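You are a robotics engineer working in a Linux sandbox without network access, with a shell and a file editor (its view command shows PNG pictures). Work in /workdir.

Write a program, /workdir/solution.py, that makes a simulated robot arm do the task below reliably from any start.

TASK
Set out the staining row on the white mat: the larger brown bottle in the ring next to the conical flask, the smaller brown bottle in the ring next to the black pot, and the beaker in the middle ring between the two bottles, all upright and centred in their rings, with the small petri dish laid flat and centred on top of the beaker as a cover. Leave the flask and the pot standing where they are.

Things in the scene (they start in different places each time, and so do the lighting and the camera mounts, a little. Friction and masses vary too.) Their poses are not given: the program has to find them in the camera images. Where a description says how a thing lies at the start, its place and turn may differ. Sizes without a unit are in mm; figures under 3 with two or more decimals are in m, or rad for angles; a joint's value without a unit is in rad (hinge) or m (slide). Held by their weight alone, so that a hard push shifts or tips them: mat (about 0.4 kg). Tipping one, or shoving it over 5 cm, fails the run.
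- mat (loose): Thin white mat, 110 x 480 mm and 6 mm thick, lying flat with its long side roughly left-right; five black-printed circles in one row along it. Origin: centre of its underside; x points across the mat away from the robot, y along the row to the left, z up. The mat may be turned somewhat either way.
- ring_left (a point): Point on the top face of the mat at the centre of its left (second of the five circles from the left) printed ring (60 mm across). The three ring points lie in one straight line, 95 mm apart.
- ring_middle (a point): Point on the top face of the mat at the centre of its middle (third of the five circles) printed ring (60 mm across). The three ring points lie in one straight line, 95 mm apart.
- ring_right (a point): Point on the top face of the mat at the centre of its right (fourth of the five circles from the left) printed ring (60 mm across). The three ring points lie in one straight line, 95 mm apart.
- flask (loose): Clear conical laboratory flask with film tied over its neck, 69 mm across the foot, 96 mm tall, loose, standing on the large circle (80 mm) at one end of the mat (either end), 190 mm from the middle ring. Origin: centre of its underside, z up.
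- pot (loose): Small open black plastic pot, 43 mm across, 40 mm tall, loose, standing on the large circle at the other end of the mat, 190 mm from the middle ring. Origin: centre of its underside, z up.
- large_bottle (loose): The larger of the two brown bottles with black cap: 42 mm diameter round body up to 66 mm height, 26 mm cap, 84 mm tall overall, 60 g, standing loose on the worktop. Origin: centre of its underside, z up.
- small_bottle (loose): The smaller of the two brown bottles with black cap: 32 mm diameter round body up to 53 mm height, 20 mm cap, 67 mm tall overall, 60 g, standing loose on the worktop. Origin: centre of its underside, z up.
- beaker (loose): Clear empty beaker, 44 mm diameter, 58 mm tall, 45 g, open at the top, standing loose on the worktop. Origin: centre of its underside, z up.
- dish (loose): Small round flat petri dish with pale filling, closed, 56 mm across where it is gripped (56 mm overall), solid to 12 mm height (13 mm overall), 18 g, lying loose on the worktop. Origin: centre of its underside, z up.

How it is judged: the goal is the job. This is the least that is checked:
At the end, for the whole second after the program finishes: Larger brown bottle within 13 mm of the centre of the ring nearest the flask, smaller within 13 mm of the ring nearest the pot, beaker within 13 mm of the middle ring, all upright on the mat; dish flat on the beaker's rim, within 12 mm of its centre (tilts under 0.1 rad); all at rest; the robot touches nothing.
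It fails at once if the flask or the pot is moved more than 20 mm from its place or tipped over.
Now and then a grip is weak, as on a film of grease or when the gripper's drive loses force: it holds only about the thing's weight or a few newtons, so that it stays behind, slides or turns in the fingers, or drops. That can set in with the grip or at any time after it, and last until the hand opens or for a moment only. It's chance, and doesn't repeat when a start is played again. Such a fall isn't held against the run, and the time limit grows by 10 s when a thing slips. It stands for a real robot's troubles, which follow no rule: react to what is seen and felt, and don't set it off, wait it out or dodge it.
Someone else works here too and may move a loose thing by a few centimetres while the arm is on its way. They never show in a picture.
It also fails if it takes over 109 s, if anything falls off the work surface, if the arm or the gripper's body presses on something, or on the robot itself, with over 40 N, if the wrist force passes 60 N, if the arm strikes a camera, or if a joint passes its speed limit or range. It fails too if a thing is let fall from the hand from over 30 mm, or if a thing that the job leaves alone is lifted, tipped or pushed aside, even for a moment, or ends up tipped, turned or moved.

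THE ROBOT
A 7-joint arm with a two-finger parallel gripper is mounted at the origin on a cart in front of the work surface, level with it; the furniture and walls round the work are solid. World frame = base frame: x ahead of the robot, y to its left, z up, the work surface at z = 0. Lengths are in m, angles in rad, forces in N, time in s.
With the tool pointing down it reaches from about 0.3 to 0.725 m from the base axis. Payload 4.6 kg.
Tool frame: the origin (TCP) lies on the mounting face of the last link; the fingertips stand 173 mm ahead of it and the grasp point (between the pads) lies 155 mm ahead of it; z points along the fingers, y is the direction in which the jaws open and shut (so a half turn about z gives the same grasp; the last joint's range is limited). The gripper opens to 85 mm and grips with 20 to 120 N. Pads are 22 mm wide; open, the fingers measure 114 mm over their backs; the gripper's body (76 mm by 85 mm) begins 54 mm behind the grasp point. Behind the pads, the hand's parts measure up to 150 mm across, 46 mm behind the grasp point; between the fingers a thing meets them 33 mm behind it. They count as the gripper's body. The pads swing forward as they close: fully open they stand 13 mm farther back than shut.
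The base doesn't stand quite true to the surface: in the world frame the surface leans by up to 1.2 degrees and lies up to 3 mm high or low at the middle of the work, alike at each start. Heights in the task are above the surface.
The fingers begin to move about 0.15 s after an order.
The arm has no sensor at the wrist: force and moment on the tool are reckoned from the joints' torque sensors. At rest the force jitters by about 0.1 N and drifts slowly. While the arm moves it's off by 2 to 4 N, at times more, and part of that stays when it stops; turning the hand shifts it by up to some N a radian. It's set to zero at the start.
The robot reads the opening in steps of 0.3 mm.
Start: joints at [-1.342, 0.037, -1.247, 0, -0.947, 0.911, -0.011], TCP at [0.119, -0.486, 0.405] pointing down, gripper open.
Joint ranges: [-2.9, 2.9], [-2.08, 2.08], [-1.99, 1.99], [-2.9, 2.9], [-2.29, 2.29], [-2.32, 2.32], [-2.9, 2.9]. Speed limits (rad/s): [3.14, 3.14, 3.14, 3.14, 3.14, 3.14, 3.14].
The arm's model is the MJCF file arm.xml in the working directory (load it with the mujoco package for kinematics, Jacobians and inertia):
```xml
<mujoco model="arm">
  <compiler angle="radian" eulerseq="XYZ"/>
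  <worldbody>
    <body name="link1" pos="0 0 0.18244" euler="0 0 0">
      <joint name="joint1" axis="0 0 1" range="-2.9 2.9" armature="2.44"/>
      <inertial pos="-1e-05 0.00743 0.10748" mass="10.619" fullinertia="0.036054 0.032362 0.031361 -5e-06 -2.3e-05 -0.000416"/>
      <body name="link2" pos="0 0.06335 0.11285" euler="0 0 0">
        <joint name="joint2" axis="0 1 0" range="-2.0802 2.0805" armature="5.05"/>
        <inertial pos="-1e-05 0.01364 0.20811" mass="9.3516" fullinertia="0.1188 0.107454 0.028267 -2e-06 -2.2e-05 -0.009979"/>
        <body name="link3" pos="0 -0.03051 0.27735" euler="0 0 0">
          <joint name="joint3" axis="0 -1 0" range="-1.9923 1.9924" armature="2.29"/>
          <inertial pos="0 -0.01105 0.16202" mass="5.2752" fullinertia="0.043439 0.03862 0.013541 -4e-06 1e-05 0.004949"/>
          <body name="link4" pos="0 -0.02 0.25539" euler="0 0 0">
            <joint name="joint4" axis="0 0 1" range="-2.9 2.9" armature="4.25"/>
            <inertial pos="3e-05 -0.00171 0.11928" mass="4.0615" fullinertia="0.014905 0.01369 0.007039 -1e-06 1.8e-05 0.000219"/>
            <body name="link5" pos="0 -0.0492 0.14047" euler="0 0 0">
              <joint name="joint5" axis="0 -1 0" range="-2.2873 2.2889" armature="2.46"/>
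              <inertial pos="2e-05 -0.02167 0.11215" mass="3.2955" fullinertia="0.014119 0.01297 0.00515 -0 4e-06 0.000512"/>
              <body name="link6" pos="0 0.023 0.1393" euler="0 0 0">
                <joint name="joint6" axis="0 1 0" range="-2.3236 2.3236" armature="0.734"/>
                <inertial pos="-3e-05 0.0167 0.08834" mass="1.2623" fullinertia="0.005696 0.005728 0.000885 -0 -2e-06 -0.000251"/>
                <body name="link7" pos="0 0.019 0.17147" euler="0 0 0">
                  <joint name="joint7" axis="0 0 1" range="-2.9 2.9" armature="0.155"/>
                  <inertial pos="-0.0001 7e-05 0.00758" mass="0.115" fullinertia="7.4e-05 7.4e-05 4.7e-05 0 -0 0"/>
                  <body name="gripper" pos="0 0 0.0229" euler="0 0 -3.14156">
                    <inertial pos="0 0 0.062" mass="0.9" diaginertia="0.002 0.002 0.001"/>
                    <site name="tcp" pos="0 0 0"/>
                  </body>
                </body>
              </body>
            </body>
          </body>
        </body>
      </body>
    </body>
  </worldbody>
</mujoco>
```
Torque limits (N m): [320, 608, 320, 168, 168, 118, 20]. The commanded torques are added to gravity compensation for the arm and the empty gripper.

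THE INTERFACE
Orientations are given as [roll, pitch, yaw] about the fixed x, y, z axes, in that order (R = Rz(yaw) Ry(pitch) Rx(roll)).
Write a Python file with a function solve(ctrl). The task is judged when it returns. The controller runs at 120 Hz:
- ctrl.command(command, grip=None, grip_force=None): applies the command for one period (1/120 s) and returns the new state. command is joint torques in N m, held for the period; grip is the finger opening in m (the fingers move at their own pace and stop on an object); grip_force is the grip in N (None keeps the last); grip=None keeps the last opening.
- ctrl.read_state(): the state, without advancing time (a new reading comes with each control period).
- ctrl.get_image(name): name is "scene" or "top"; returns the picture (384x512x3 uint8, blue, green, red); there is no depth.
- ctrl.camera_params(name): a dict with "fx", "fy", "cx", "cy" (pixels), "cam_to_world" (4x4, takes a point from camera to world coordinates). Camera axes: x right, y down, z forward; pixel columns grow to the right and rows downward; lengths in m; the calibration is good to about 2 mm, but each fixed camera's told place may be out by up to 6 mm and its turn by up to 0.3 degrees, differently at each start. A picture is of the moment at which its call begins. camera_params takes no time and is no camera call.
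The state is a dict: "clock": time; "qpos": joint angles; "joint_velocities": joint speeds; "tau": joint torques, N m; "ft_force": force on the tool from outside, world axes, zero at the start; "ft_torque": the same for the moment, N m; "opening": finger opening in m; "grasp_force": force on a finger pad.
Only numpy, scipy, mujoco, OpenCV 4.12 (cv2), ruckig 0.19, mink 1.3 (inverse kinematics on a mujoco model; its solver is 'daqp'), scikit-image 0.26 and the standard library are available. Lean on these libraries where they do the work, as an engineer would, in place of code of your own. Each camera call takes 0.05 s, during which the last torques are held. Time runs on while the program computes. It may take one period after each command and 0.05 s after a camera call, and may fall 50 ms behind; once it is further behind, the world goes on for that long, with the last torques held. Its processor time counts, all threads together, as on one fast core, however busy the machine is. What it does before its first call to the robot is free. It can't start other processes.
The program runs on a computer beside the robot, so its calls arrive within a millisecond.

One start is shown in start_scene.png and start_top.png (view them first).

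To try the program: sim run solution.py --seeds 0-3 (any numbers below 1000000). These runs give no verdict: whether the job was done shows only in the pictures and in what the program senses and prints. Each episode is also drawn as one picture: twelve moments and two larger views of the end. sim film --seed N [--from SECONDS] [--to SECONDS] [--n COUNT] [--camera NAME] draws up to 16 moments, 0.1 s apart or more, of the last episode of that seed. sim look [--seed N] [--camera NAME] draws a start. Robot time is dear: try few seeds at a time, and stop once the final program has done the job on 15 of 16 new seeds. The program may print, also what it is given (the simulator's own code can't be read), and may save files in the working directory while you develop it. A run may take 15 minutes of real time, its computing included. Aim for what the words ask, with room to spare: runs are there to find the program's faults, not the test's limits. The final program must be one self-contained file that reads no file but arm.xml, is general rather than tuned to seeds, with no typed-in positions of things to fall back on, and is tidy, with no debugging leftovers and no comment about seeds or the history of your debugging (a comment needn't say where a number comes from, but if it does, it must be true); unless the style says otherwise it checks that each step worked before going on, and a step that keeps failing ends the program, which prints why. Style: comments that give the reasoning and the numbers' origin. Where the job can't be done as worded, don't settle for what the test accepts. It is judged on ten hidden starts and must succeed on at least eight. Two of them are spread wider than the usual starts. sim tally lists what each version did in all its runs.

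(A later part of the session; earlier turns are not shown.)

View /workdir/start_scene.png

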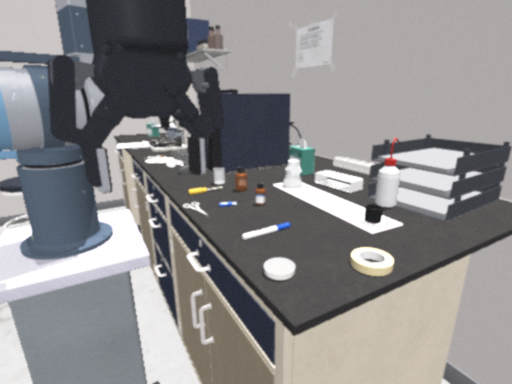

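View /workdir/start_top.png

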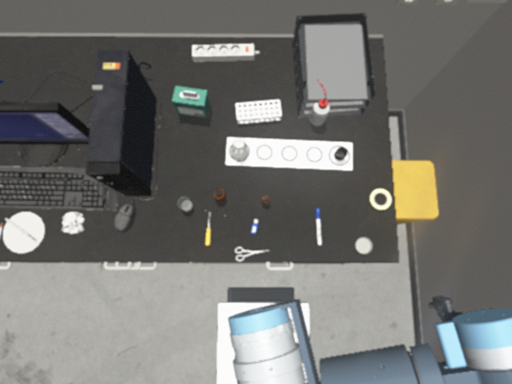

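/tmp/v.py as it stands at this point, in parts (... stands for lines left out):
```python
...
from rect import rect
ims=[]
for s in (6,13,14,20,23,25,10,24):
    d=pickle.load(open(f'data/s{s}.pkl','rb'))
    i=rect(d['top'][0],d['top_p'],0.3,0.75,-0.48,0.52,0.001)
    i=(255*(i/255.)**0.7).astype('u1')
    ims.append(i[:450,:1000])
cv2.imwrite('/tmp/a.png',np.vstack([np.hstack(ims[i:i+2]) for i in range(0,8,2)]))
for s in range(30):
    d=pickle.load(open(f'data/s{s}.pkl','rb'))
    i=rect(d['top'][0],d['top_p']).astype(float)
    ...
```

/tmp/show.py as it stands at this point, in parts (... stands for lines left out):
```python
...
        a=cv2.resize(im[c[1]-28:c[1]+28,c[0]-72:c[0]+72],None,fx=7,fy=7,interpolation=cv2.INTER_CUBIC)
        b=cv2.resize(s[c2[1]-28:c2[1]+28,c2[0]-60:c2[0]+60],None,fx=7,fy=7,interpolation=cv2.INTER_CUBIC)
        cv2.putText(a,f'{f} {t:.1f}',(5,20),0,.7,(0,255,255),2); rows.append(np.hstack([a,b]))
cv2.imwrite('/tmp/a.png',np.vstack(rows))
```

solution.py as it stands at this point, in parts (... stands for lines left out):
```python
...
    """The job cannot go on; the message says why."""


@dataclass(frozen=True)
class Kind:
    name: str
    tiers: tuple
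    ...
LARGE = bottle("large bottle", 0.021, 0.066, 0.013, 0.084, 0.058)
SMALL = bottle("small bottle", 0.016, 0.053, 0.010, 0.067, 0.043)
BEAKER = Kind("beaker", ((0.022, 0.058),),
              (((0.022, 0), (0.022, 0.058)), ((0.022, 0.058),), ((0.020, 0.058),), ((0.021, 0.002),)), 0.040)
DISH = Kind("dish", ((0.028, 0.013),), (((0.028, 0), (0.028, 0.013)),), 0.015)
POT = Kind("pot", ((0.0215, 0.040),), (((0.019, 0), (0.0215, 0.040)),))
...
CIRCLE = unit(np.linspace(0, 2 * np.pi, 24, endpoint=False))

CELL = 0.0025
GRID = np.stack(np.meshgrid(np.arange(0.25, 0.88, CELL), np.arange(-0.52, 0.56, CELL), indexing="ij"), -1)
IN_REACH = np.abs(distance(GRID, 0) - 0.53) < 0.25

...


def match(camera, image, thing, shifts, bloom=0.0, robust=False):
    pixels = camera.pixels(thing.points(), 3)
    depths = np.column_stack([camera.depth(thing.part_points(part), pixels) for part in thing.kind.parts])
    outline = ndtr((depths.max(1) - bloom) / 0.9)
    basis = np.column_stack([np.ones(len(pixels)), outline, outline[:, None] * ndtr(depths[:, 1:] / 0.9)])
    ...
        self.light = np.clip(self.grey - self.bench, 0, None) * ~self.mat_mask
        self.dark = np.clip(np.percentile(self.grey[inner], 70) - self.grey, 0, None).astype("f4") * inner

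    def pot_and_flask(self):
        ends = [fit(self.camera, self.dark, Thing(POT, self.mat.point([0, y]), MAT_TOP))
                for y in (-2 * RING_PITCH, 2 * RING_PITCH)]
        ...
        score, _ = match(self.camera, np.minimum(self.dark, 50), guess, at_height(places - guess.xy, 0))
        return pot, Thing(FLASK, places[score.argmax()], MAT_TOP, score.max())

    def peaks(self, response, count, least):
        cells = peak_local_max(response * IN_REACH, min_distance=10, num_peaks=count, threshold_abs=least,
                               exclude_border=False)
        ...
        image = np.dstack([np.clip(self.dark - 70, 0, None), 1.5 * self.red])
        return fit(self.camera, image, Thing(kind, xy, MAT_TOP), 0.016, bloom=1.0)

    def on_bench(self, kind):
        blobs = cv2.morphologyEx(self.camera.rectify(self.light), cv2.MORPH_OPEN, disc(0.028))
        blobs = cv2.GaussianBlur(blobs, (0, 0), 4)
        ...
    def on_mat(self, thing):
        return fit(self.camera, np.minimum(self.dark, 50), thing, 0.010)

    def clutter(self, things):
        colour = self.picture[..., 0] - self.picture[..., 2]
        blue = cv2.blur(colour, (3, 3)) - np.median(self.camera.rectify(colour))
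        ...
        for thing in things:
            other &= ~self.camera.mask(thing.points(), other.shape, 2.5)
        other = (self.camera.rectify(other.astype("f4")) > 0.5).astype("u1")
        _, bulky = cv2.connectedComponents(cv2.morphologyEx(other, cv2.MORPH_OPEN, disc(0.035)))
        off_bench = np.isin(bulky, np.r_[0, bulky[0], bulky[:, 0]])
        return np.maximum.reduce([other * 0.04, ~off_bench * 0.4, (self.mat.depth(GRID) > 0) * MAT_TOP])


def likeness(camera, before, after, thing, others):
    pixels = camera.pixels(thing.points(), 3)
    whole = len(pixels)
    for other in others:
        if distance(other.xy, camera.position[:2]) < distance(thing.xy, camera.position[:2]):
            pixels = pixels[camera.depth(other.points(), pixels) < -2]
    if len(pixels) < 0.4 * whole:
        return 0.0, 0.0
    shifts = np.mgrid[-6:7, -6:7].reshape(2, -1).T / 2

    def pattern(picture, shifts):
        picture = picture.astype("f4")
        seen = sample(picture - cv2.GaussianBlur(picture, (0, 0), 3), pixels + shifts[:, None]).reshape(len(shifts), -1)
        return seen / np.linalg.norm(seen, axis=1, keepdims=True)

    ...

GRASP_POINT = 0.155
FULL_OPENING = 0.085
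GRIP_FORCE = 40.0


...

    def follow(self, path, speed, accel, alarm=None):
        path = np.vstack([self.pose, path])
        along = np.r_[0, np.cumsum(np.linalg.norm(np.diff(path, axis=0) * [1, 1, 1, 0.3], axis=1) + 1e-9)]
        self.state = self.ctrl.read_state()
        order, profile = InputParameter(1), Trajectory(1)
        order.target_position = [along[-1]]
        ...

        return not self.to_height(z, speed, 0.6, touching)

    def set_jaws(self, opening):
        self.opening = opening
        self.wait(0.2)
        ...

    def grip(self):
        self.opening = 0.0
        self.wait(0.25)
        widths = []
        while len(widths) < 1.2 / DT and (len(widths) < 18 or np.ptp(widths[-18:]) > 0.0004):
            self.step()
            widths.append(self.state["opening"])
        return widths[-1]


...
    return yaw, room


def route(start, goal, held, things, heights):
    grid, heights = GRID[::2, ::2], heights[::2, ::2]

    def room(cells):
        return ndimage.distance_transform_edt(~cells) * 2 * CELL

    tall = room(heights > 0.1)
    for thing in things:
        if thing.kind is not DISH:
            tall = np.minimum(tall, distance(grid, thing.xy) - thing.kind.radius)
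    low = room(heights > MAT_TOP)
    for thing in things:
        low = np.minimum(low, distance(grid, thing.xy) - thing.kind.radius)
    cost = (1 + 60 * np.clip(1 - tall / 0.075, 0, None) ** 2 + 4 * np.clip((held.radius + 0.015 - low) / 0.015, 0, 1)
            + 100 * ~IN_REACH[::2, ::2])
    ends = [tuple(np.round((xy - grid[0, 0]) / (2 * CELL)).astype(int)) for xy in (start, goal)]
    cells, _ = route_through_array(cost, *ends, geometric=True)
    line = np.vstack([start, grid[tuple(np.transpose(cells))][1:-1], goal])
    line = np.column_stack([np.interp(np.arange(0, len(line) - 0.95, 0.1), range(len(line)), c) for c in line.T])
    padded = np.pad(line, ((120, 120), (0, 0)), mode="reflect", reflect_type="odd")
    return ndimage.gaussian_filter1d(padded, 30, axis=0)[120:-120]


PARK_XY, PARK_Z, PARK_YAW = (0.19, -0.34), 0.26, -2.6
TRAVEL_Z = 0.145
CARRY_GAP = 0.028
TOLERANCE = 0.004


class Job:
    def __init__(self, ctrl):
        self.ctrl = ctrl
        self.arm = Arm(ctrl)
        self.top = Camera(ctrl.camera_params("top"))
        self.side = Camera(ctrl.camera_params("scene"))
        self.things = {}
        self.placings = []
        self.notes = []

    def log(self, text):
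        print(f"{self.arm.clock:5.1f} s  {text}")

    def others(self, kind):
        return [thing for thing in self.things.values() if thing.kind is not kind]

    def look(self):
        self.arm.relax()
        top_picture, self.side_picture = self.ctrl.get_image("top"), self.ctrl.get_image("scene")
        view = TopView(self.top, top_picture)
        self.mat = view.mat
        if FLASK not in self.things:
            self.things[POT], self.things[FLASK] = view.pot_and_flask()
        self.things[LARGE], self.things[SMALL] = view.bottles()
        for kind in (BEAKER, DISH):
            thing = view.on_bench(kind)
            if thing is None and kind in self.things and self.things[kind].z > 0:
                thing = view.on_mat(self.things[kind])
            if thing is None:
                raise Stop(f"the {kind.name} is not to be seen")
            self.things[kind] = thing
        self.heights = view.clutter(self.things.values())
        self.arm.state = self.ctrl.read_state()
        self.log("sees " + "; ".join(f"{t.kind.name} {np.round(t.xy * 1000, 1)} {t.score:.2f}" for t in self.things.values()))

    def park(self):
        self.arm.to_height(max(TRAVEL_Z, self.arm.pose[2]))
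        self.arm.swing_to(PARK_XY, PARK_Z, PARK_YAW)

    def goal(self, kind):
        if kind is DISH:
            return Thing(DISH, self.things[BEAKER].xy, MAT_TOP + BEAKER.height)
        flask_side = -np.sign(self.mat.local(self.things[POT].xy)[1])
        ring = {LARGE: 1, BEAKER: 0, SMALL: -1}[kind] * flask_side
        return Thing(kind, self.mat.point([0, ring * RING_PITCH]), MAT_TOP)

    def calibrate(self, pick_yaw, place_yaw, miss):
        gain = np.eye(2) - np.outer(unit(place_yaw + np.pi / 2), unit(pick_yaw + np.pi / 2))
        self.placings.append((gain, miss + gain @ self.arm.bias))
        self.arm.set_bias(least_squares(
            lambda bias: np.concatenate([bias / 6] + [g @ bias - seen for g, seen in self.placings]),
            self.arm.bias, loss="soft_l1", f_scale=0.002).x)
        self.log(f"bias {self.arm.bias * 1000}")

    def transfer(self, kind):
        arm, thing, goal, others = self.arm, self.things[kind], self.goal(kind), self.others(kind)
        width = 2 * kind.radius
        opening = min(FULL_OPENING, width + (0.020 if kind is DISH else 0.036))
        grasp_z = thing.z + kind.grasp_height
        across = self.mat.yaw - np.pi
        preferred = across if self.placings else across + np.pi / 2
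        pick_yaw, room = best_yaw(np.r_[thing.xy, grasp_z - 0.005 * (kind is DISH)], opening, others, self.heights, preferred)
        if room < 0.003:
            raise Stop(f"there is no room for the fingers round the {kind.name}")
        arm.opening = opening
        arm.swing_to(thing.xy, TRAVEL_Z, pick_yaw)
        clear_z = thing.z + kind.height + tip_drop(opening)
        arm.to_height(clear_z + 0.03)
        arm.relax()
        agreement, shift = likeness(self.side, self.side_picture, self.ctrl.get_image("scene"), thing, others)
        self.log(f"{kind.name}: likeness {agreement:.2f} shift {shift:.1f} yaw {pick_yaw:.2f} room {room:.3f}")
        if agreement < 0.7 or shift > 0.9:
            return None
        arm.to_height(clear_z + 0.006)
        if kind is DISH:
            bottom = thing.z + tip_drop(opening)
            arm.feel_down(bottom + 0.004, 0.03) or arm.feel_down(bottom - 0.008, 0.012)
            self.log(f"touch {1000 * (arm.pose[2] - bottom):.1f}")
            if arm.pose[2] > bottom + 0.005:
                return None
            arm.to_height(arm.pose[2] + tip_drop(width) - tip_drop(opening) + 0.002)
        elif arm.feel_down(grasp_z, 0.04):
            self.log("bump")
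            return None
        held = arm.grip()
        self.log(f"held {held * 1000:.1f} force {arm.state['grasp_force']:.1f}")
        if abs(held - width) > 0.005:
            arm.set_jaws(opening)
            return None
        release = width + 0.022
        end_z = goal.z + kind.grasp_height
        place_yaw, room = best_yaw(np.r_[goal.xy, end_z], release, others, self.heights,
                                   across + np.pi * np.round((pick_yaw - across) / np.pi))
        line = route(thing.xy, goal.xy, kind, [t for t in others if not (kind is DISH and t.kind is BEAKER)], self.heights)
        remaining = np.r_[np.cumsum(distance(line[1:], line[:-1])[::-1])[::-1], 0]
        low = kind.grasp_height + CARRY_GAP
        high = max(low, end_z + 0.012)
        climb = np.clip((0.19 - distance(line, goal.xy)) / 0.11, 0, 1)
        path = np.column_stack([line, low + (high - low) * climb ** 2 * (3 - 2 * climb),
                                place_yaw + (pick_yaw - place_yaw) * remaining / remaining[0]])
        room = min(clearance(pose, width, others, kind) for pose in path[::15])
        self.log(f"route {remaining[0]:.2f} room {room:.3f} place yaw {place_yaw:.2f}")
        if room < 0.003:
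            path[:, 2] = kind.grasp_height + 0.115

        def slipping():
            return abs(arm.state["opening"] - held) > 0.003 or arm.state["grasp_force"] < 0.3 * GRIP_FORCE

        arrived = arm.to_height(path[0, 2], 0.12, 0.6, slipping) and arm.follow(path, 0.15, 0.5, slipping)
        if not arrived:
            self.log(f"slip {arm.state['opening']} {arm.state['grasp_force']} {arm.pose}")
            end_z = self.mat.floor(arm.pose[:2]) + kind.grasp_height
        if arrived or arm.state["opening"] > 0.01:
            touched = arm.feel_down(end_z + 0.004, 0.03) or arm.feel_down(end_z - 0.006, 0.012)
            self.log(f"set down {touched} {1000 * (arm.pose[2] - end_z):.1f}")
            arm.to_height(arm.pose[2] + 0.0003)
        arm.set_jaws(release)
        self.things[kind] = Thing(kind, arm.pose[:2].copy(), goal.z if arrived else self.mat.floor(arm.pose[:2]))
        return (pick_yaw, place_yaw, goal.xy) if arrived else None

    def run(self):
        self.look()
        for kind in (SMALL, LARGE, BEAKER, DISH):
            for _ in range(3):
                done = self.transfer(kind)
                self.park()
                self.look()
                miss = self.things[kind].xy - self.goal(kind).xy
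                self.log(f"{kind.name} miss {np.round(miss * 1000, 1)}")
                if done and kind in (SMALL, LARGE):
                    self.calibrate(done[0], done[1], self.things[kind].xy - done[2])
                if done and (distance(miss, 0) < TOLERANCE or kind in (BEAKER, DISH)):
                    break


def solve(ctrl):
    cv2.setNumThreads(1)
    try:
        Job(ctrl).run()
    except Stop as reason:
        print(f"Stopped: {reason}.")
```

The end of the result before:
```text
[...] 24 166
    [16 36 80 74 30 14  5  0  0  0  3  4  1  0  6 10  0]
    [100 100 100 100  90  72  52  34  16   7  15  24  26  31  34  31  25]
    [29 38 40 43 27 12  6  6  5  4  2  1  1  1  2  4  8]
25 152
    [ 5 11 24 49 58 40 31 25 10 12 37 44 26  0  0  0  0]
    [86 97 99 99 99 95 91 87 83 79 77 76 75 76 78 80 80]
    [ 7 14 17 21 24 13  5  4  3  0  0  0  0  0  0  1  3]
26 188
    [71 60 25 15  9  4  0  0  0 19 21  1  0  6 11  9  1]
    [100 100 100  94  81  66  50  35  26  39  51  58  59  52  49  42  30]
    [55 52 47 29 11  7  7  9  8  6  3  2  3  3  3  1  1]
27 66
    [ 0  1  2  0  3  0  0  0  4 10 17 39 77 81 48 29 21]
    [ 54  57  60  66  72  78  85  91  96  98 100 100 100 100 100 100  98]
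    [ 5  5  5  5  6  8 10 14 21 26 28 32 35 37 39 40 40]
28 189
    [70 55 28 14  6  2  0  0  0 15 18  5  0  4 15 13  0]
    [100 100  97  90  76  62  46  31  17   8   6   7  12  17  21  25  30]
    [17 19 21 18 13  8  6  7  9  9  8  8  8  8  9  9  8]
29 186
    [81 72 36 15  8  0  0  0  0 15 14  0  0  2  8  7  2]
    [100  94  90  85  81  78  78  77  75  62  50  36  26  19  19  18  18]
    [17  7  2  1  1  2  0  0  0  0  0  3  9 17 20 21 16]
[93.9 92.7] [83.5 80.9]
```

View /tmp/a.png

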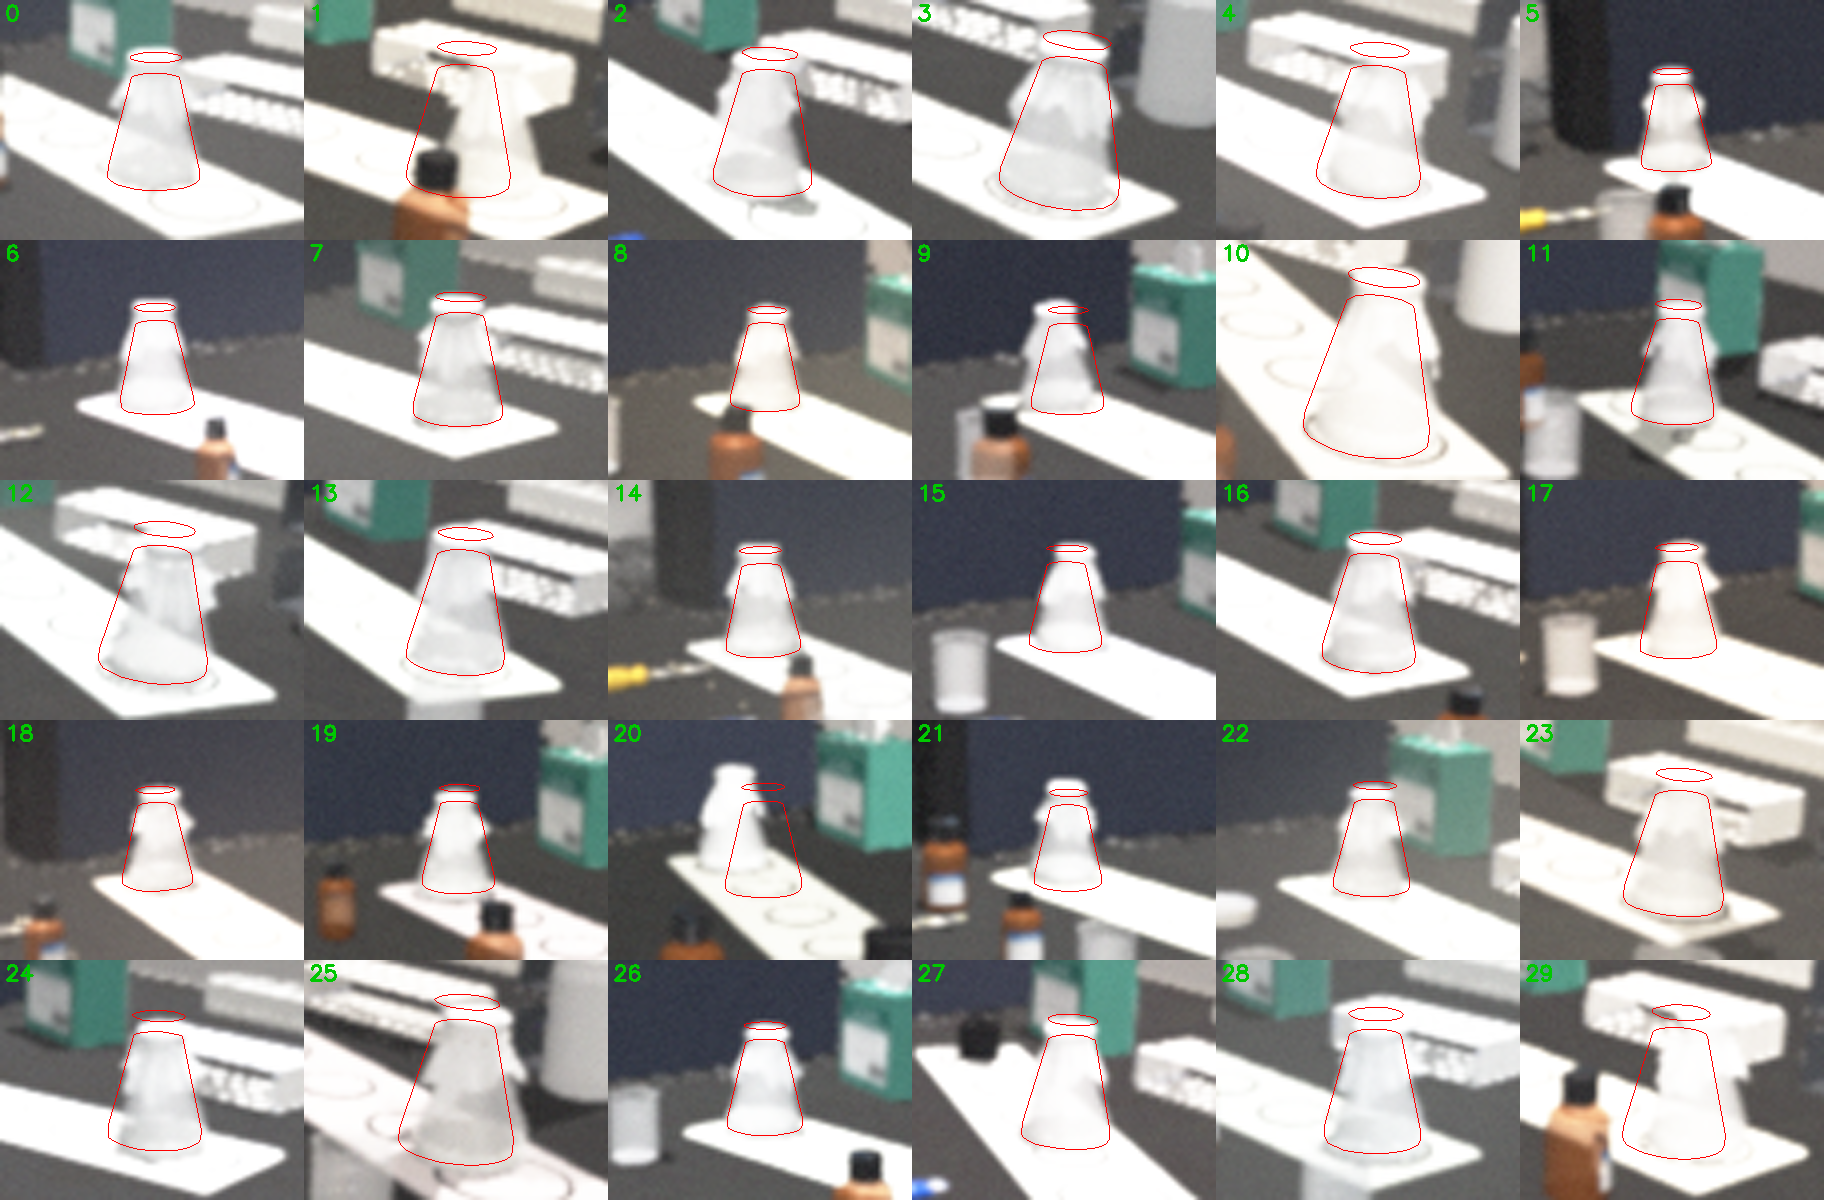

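```bash
cd /workdir; python3 - <<'E'
s=open('solution.py').read()

# flask
a=s.index('    def pot_and_flask('); b=s.index('    def peaks(')
s=s[:a]+'''    def pot(self):
        ends = [fit(self.camera, self.dark, Thing(POT, self.mat.point([0, y]), MAT_TOP))
                for y in (-2 * RING_PITCH, 2 * RING_PITCH)]
        pot = max(ends, key=lambda end: end.score * end.contrast)
        if pot.score < 0.6:
            raise Stop("the pot is not to be seen at either end of the mat")
        return pot

    def flask(self, pot, side_camera, side_picture):
        outward = -np.sign(self.mat.local(pot.xy)[1]) * self.mat.axes()[1]
        grey = np.minimum(cv2.morphologyEx(self.dark, cv2.MORPH_OPEN, np.ones((3, 3))), 40)
        white = side_picture.min(2).astype("f4")
        nearby = at_height(np.outer(np.linspace(-0.005, 0.005, 11), outward), 0)
        slack = np.mgrid[-4:5, 0:1, -3:4].reshape(3, -1).T * 0.003
        options = []
        for along in np.arange(2 * RING_PITCH, 0.02, -0.01):
            flask = Thing(FLASK, self.mat.centre + along * outward, MAT_TOP)
            above, _ = match(self.camera, grey, flask, nearby)
            aside, _ = match(side_camera, white, flask, slack)
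            neck = flask.part_points(FLASK.tiers[1:])
            moves = side_camera.project(neck[0] + slack) - side_camera.project(neck[0])
            filled = (sample(white, side_camera.pixels(neck, -1) + moves[:, None]) > 140).mean(1).max()
            score = above.max() + 0.7 * aside.max() + 2 * filled + 0.15 * (not options)
            options.append(Thing(FLASK, flask.xy + nearby[above.argmax(), :2], MAT_TOP, score))
        return max(options, key=lambda option: option.score)

'''+s[b:]

a=s.index('    def on_bench('); b=s.index('    def clutter(')
s=s[:a]+'''    def glassware(self):
        blobs = cv2.morphologyEx(self.camera.rectify(self.light), cv2.MORPH_OPEN, disc(0.028))
        blobs = cv2.GaussianBlur(blobs, (0, 0), 4)
        response = blobs - cv2.morphologyEx(blobs, cv2.MORPH_OPEN, np.ones((1, 41)))
        fits = [max((fit(self.camera, self.light, Thing(kind, xy, 0.0), 0.010) for kind in (BEAKER, DISH)),
                    key=lambda thing: thing.score) for xy in self.peaks(response, 4, 15)]
        return {thing.kind: thing for thing in sorted(fits, key=lambda thing: thing.score) if thing.score > 0.75}

'''+s[b:]
s=s.replace("disc(0.035)","disc(0.045)")
s=s.replace("    pixels = camera.pixels(thing.points(), 3)\n    whole","    pixels = camera.pixels(thing.points(), 4)\n    whole")
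s=s.replace('''        if distance(other.xy, camera.position[:2]) < distance(thing.xy, camera.position[:2]):
            pixels = pixels[camera.depth(other.points(), pixels) < -2]''','''        pixels = pixels[camera.depth(other.points(), pixels) < -2]''')
s=s.replace('''    def pattern(picture, shifts):
        picture = picture.astype("f4")
        seen = sample(picture - cv2.GaussianBlur(picture, (0, 0), 3), pixels + shifts[:, None]).reshape(len(shifts), -1)
''','''    def pattern(picture, shifts):
        seen = sample(picture, pixels + shifts[:, None]).reshape(len(shifts), -1)
''')
s=s.replace("def likeness(",'''def detail(picture):
    picture = picture.astype("f4")
    return picture - cv2.GaussianBlur(picture, (0, 0), 3)


def likeness(''')
s=s.replace("GRIP_FORCE = 40.0","GRIP_FORCE = 35.0")
s=s.replace("((0.021, 0.002),)), 0.040)","((0.021, 0.002),)), 0.046)")
s=s.replace('''        along = np.r_[0, np.cumsum(np.linalg.norm(np.diff(path, axis=0) * [1, 1, 1, 0.3], axis=1) + 1e-9)]
''','''        wrist = path[:, 3] - np.arctan2(path[:, 1], path[:, 0])
        steps = np.diff(np.column_stack([path[:, :3], min(0.35, speed) * wrist]), axis=0)
        along = np.r_[0, np.cumsum(distance(steps, 0) + 1e-9)]
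''').replace("min(0.35, speed) * wrist","speed / 1.8 * wrist")

a=s.index('def route(')
s=s[:a]+'''def route(start, goal, held, things, heights):
    grid, heights = GRID[::2, ::2], heights[::2, ::2]

    def room(cells):
        return ndimage.distance_transform_edt(~cells) * 2 * CELL

    tall, low = room(heights > 0.1), room(heights > MAT_TOP)
    for thing in things:
        gap = distance(grid, thing.xy) - thing.kind.radius
        low = np.minimum(low, gap)
        if thing.kind is not DISH:
            tall = np.minimum(tall, gap + (0.025 if thing.z > 0 else 0))
    cost = (1 + 60 * np.clip(1 - tall / 0.095, 0, None) ** 3 + 3 * np.clip((held.radius + 0.015 - low) / 0.015, 0, 1)
            + 10 * (room(heights < 0) < 0.07) + 100 * ~IN_REACH[::2, ::2])
    ends = [tuple(np.round((xy - grid[0, 0]) / (2 * CELL)).astype(int)) for xy in (start, goal)]
    cells, _ = route_through_array(cost, *ends, geometric=True)
    line = np.vstack([start, grid[tuple(np.transpose(cells))][1:-1], goal])
    line = np.column_stack([np.interp(np.arange(0, len(line) - 0.95, 0.1), range(len(line)), c) for c in line.T])
    padded = np.pad(line, ((120, 120), (0, 0)), mode="reflect", reflect_type="odd")
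    line = ndimage.gaussian_filter1d(padded, 30, axis=0)[120:-120]
    return line, ndimage.map_coordinates(low, (line - grid[0, 0]).T / (2 * CELL), order=1) > held.radius + 0.015


PARK_XY, PARK_Z, PARK_YAW = (0.19, -0.34), 0.26, -2.6
TRAVEL_Z = 0.145
CARRY_GAP = 0.036
TOLERANCE = 0.004


class Job:
    def __init__(self, ctrl):
        self.ctrl = ctrl
        self.arm = Arm(ctrl)
        self.top = Camera(ctrl.camera_params("top"))
        self.side = Camera(ctrl.camera_params("scene"))
        self.things = {}
        self.placings = []
        self.doubted = False

    def log(self, text):
        print(f"{self.arm.clock:5.1f} s  {text}")

    def others(self, kind):
        return [thing for thing in self.things.values() if thing.kind is not kind]

    def pictures(self):
        self.arm.relax()
        return self.ctrl.get_image("top"), self.ctrl.get_image("scene")

    def look(self):
        self.seen = self.pictures()
        view = TopView(self.top, self.seen[0])
        self.mat = view.mat
        if FLASK not in self.things:
            self.things[POT] = view.pot()
            self.things[FLASK] = view.flask(self.things[POT], self.side, self.seen[1])
            self.log(f"flask {self.mat.local(self.things[FLASK].xy)}")
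        self.things[LARGE], self.things[SMALL] = view.bottles()
        on_bench = view.glassware()
        for kind in (BEAKER, DISH):
            if kind in on_bench:
                self.things[kind] = on_bench[kind]
            elif not (kind in self.things and self.things[kind].z > 0):
                raise Stop(f"the {kind.name} is not to be seen")
        self.heights = view.clutter(self.things.values())
        self.arm.state = self.ctrl.read_state()
        self.log("sees " + "; ".join(f"{t.kind.name} {np.round(t.xy * 1000, 1)} {t.score:.2f}" for t in list(self.things.values())[2:]))

    def park(self):
        self.arm.to_height(max(TRAVEL_Z, self.arm.pose[2]))
        self.arm.swing_to(PARK_XY, PARK_Z, PARK_YAW)

    def goal(self, kind):
        if kind is DISH:
            return Thing(DISH, self.things[BEAKER].xy, MAT_TOP + BEAKER.height)
        flask = self.mat.local(self.things[FLASK].xy)[1]
        ring = {LARGE: 1, BEAKER: 0, SMALL: -1}[kind] * RING_PITCH
        along = min(ring, abs(flask) - FLASK.radius - kind.radius - 0.003)
        return Thing(kind, self.mat.point([0, np.sign(flask) * along]), MAT_TOP)

    def calibrate(self, pick_yaw, place_yaw, miss):
        gain = np.eye(2) - np.outer(unit(place_yaw + np.pi / 2), unit(pick_yaw + np.pi / 2))
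        self.placings.append((gain, miss + gain @ self.arm.bias))
        self.arm.set_bias(least_squares(
            lambda bias: np.concatenate([bias / 6] + [g @ bias - seen for g, seen in self.placings]),
            self.arm.bias, loss="soft_l1", f_scale=0.002).x)
        self.log(f"bias {self.arm.bias * 1000}")

    def all_unmoved(self, kind):
        views = list(zip((self.top, self.side), map(detail, self.seen), map(detail, self.pictures())))
        result = True
        text = ""
        for thing in self.things.values():
            if thing.kind is kind or thing.z == 0:
                values = [likeness(*view, thing, self.others(thing.kind)) for view in views]
                text += f"{thing.kind.name} " + " ".join(f"{a:.2f}/{b:.1f}" for a, b in values) + "; "
                result &= any(a > 0.75 and b < 0.9 for a, b in values)
        self.log("likeness " + text)
        return result

    def pick(self, kind):
        arm, thing = self.arm, self.things[kind]
        width = 2 * kind.radius
        opening = min(FULL_OPENING, width + (0.020 if kind is DISH else 0.036))
        grasp_z = thing.z + (tip_drop(opening) if kind is DISH else kind.grasp_height)
        preferred = self.mat.yaw - (np.pi if self.placings else np.pi / 2)
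        yaw, room = best_yaw(np.r_[thing.xy, grasp_z], opening, self.others(kind), self.heights, preferred)
        if room < 0.002:
            raise Stop(f"there is no room for the fingers round the {kind.name}")
        arm.opening = opening
        arm.swing_to(thing.xy, TRAVEL_Z, yaw)
        tips_at_top = thing.z + kind.height + tip_drop(opening)
        arm.to_height(tips_at_top + 0.03)
        self.doubted = not self.all_unmoved(kind) and not self.doubted
        if self.doubted:
            raise Retry("something may have been moved")
        arm.to_height(tips_at_top + 0.006)
        if kind is DISH:
            arm.touch_down(grasp_z)
            self.log(f"touch {1000 * (arm.pose[2] - grasp_z):.1f}")
            if arm.pose[2] > grasp_z + 0.004:
                raise Retry("a finger came down on something")
            arm.to_height(arm.pose[2] + tip_drop(width) - tip_drop(opening) + 0.002)
        elif arm.feel_down(grasp_z, 0.04):
            raise Retry("a finger came down on something")
        held = arm.grip()
        self.log(f"held {held * 1000:.1f} force {arm.state['grasp_force']:.1f} yaw {yaw:.2f} room {room:.3f}")
        if abs(held - width) > 0.005:
            arm.set_jaws(opening)
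            raise Retry(f"the fingers closed to {1000 * held:.0f} mm")

    def carry(self, kind, goal):
        arm, others = self.arm, self.others(kind)
        held, start = arm.state["opening"], arm.pose.copy()
        end_z = goal.z + kind.grasp_height
        across = self.mat.yaw + np.pi * np.round((start[3] - self.mat.yaw) / np.pi)
        yaw, _ = best_yaw(np.r_[goal.xy, end_z], held + 0.022, others, self.heights, across)
        line, free = route(start[:2], goal.xy, kind, [t for t in others if not (kind is DISH and t.kind is BEAKER)],
                           self.heights)
        free &= self.mat.depth(line) < -kind.radius - 0.015
        remaining = np.r_[np.cumsum(distance(line[1:], line[:-1])[::-1])[::-1], 0]
        low = kind.grasp_height + CARRY_GAP
        high = max(low, end_z + 0.018)
        climb = np.clip((0.19 - distance(line, goal.xy)) / 0.11, 0, 1)
        path = np.column_stack([line, low + (high - low) * climb ** 2 * (3 - 2 * climb),
                                yaw + (start[3] - yaw) * remaining / (remaining[0] + 1e-9)])
        room = min(clearance(pose, held, others, kind) for pose in path[::15])
        self.log(f"route {remaining[0]:.2f} room {room:.3f} place yaw {yaw:.2f}")
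        if room < 0.002:
            path[:, 2] = kind.grasp_height + 0.115

        def slipping():
            lost = abs(arm.state["opening"] - held) > 0.003
            weak = arm.state["grasp_force"] < 0.4 * GRIP_FORCE
            return lost or (weak and free[distance(line, arm.pose[:2]).argmin()])

        if not (arm.to_height(path[0, 2], 0.12, 0.6, slipping) and arm.follow(path, 0.15, 0.5, slipping)):
            self.log(f"slip {arm.state['opening']} {arm.state['grasp_force']} {arm.pose}")
            self.put_down(kind, self.mat.floor(arm.pose[:2]))
            raise Retry("it slipped in the fingers")

    def put_down(self, kind, z):
        arm = self.arm
        if arm.settled_opening() > 0.01:
            touched = arm.touch_down(z + kind.grasp_height)
            self.log(f"set down {touched} {1000 * (arm.pose[2] - z - kind.grasp_height):.1f} {arm.state['opening']:.4f}")
            arm.to_height(arm.pose[2] + 0.0003)
        arm.set_jaws(2 * kind.radius + 0.022)
        self.things[kind] = Thing(kind, arm.pose[:2].copy(), z)

    def run(self):
        self.look()
        for kind in (SMALL, LARGE, BEAKER, DISH):
            for _ in range(4):
                goal = self.goal(kind)
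                try:
                    self.pick(kind)
                    pick_yaw = self.arm.pose[3]
                    self.carry(kind, goal)
                    self.put_down(kind, goal.z)
                    place_yaw = self.arm.pose[3]
                except Retry as reason:
                    self.log(f"{kind.name}: {reason}")
                    self.park()
                    self.look()
                    continue
                self.park()
                self.look()
                miss = self.things[kind].xy - goal.xy
                self.log(f"{kind.name} miss {np.round(miss * 1000, 1)}")
                if kind in (SMALL, LARGE) and distance(miss, 0) < 0.025:
                    self.calibrate(pick_yaw, place_yaw, miss)
                if distance(miss, 0) < TOLERANCE:
                    break


def solve(ctrl):
    cv2.setNumThreads(1)
    try:
        Job(ctrl).run()
    except Stop as reason:
        print(f"Stopped: {reason}.")
'''
s=s.replace('''@dataclass(frozen=True)
class Kind''','''class Retry(Exception):
    """A step did not work; the arm should stand back, look again and repeat it."""


@dataclass(frozen=True)
class Kind''')
s=s.replace('''        self.wait(0.25)
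        widths = []
        while len(widths) < 1.2 / DT and (len(widths) < 18 or np.ptp(widths[-18:]) > 0.0004):''','''        self.wait(0.25)
        return self.settled_opening()

    def settled_opening(self):
        widths = []
        while len(widths) < 1.2 / DT and (len(widths) < 15 or np.ptp(widths[-15:]) > 0.0004):''')
s=s.replace('''    def set_jaws(''','''    def touch_down(self, z):
        return self.feel_down(z + 0.004, 0.035) or self.feel_down(z - 0.006, 0.012)

    def set_jaws(''')
s=s.replace('''        off_bench = np.isin(bulky, np.r_[0, bulky[0], bulky[:, 0]])
        return np.maximum.reduce([other * 0.04, ~off_bench * 0.4, (self.mat.depth(GRID) > 0) * MAT_TOP])
''','''        heights = np.maximum.reduce([other * 0.04, (bulky > 0) * 0.4, (self.mat.depth(GRID) > 0) * MAT_TOP])
        heights[(bulky > 0) & np.isin(bulky, np.r_[bulky[0], bulky[:, 0]])] = -1
        return heights
''')
s=s.replace("np.arange(0.25, 0.88, CELL), np.arange(-0.52, 0.56, CELL)","np.arange(0.20, 0.88, CELL), np.arange(-0.55, 0.56, CELL)")
s=s.replace("neck = flask.part_points(FLASK.tiers[1:])","neck = flask.part_points(((0.029, 0.045), (0.027, 0.070), (0.018, 0.096)))")
open('solution.py','w').write(s)
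E
cat > /tmp/plan.py <<'E'
import sys,pickle,time; sys.path.insert(0,'/workdir')
from solution import *
cv2.setNumThreads(1)
tiles=[]
for s in range(30):
    d=pickle.load(open(f'data/s{s}.pkl','rb')); cam=Camera(d['top_p']); t=[time.time()]
    v=TopView(cam,d['top'][0]); t.append(time.time())
    pot=v.pot(); th=[pot,v.flask(pot,Camera(d['scene_p']),d['scene'][0])]; t.append(time.time()); th+=v.bottles(); t.append(time.time()); g=v.glassware(); th+=[g[BEAKER],g[DISH]]; t.append(time.time())
    H=v.clutter(th); t.append(time.time())
    im=cam.rectify(d['top'][0]); im[H>0.01,2]=200; im[H>0.1,1]=200; im[H<0]=(200,0,0)
    for k in th[2:]:
        o=[x for x in th if x is not k]; op=min(.085,2*k.kind.radius+(.02 if k.kind is DISH else .036))
        yaw,room=best_yaw(np.r_[k.xy,k.kind.grasp_height-.005],op,o,H,v.mat.yaw-np.pi)
        px=lambda p:(((p-GRID[0,0])/CELL)[...,::-1]).round().astype('i4')
        for sg in(-1,1): cv2.line(im,px(k.xy+sg*unit(yaw)*op/2),px(k.xy+sg*unit(yaw)*(op/2+.015)),(0,255,0),5)
        side=np.sign(v.mat.local(th[1].xy)[1]); g=v.mat.point([0,side*.095*{LARGE:1,SMALL:-1}.get(k.kind,0)])
        if k.kind is LARGE: o=[x for x in o if x.kind is not SMALL]
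        if k.kind in(SMALL,LARGE): cv2.polylines(im,[px(route(k.xy,g,k.kind,o,H)[0])],False,(255,128,0))
    t.append(time.time())
    print(s,[round(float(x.score),2) for x in th],v.mat.local(th[1].xy).round(3),np.diff(t).round(2))
    im=im[::-1,::-1].copy(); cv2.putText(im,str(s),(5,20),0,.7,(0,255,255),2); tiles.append(im)
cv2.imwrite('/tmp/a.png',np.vstack([np.hstack(tiles[i:i+5]) for i in range(0,30,5)]))
E
OMP_NUM_THREADS=1 python3 /tmp/plan.py
```

View /tmp/a.png

```text
0 [0.91, 2.95, 0.95, 0.91, 0.99, 0.94] [-0.    -0.123] [0.37 0.54 0.06 0.08 0.27 0.16]
1 [0.92, 2.71, 0.95, 0.94, 0.99, 0.95] [ 0.    -0.165] [0.18 0.2  0.05 0.08 0.02 0.14]
2 [0.85, 2.66, 0.92, 0.95, 0.98, 0.96] [ 0.    -0.121] [0.24 0.21 0.05 0.08 0.02 0.14]
3 [0.92, 3.0, 0.93, 0.95, 0.98, 0.96] [-0.    -0.187] [0.21 0.16 0.04 0.07 0.03 0.11]
4 [0.92, 2.91, 0.95, 0.92, 0.98, 0.98] [ 0.    -0.188] [0.15 0.17 0.03 0.06 0.02 0.13]
5 [0.93, 3.22, 0.95, 0.94, 0.98, 0.99] [-0.     0.187] [0.16 0.1  0.04 0.06 0.02 0.11]
6 [0.94, 3.14, 0.96, 0.94, 0.98, 0.98] [-0.     0.189] [0.17 0.15 0.06 0.07 0.02 0.13]
7 [0.93, 3.16, 0.96, 0.94, 0.99, 0.97] [ 0.    -0.185] [0.15 0.11 0.04 0.06 0.02 0.11]
8 [0.95, 3.23, 0.96, 0.93, 0.95, 0.98] [0.    0.189] [0.19 0.17 0.05 0.08 0.02 0.14]
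9 [0.91, 3.15, 0.95, 0.91, 0.98, 0.98] [0.    0.189] [0.21 0.13 0.05 0.08 0.02 0.11]
10 [0.95, 3.13, 0.95, 0.91, 0.97, 0.97] [-0.    -0.185] [0.16 0.14 0.04 0.06 0.02 0.1 ]
11 [0.92, 2.85, 0.9, 0.9, 0.99, 0.96] [-0.     0.151] [0.18 0.26 0.04 0.06 0.02 0.1 ]
12 [0.93, 2.98, 0.93, 0.92, 0.99, 0.97] [-0.   -0.19] [0.3  0.26 0.06 0.07 0.02 0.15]
13 [0.94, 3.1, 0.94, 0.93, 0.99, 0.96] [-0.    -0.185] [0.2  0.16 0.06 0.07 0.02 0.11]
14 [0.93, 3.06, 0.93, 0.94, 0.99, 0.96] [0.    0.189] [0.2  0.17 0.05 0.07 0.02 0.14]
15 [0.95, 3.12, 0.95, 0.93, 0.97, 0.98] [0.    0.188] [0.19 0.13 0.04 0.09 0.02 0.12]
16 [0.93, 3.12, 0.94, 0.93, 0.98, 0.97] [-0.    -0.188] [0.16 0.12 0.04 0.06 0.02 0.11]
17 [0.93, 3.2, 0.95, 0.93, 0.98, 0.98] [-0.    0.17] [0.15 0.13 0.05 0.09 0.02 0.1 ]
18 [0.92, 3.27, 0.95, 0.95, 0.99, 0.95] [-0.     0.186] [0.16 0.2  0.04 0.07 0.03 0.09]
19 [0.93, 3.24, 0.95, 0.94, 0.98, 0.97] [0.    0.189] [0.19 0.15 0.04 0.06 0.02 0.1 ]
20 [0.85, 2.68, 0.83, 0.81, 0.97, 0.92] [-0.     0.195] [0.16 0.11 0.06 0.07 0.02 0.14]
21 [0.9, 3.15, 0.95, 0.93, 0.99, 0.97] [-0.    0.19] [0.15 0.1  0.04 0.07 0.02 0.11]
22 [0.94, 3.2, 0.95, 0.93, 0.99, 0.97] [-0.    0.17] [0.17 0.13 0.05 0.08 0.02 0.14]
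23 [0.89, 2.6, 0.89, 0.9, 0.97, 0.96] [ 0.    -0.191] [0.21 0.16 0.05 0.08 0.02 0.11]
24 [0.92, 3.1, 0.95, 0.95, 0.99, 0.98] [ 0.    -0.165] [0.17 0.13 0.05 0.08 0.02 0.11]
25 [0.92, 2.75, 0.93, 0.93, 0.97, 0.97] [-0.    -0.152] [0.17 0.16 0.05 0.08 0.02 0.13]
26 [0.94, 3.26, 0.94, 0.94, 0.99, 0.98] [0.    0.188] [0.18 0.15 0.05 0.07 0.02 0.13]
27 [0.93, 3.08, 0.96, 0.93, 0.98, 0.96] [-0.    -0.064] [0.19 0.15 0.05 0.08 0.02 0.14]
28 [0.91, 2.98, 0.95, 0.93, 0.99, 0.96] [-0.    -0.189] [0.19 0.17 0.05 0.08 0.02 0.14]
29 [0.92, 3.09, 0.95, 0.95, 0.99, 0.96] [ 0.    -0.188] [0.18 0.14 0.04 0.07 0.02 0.14]
```

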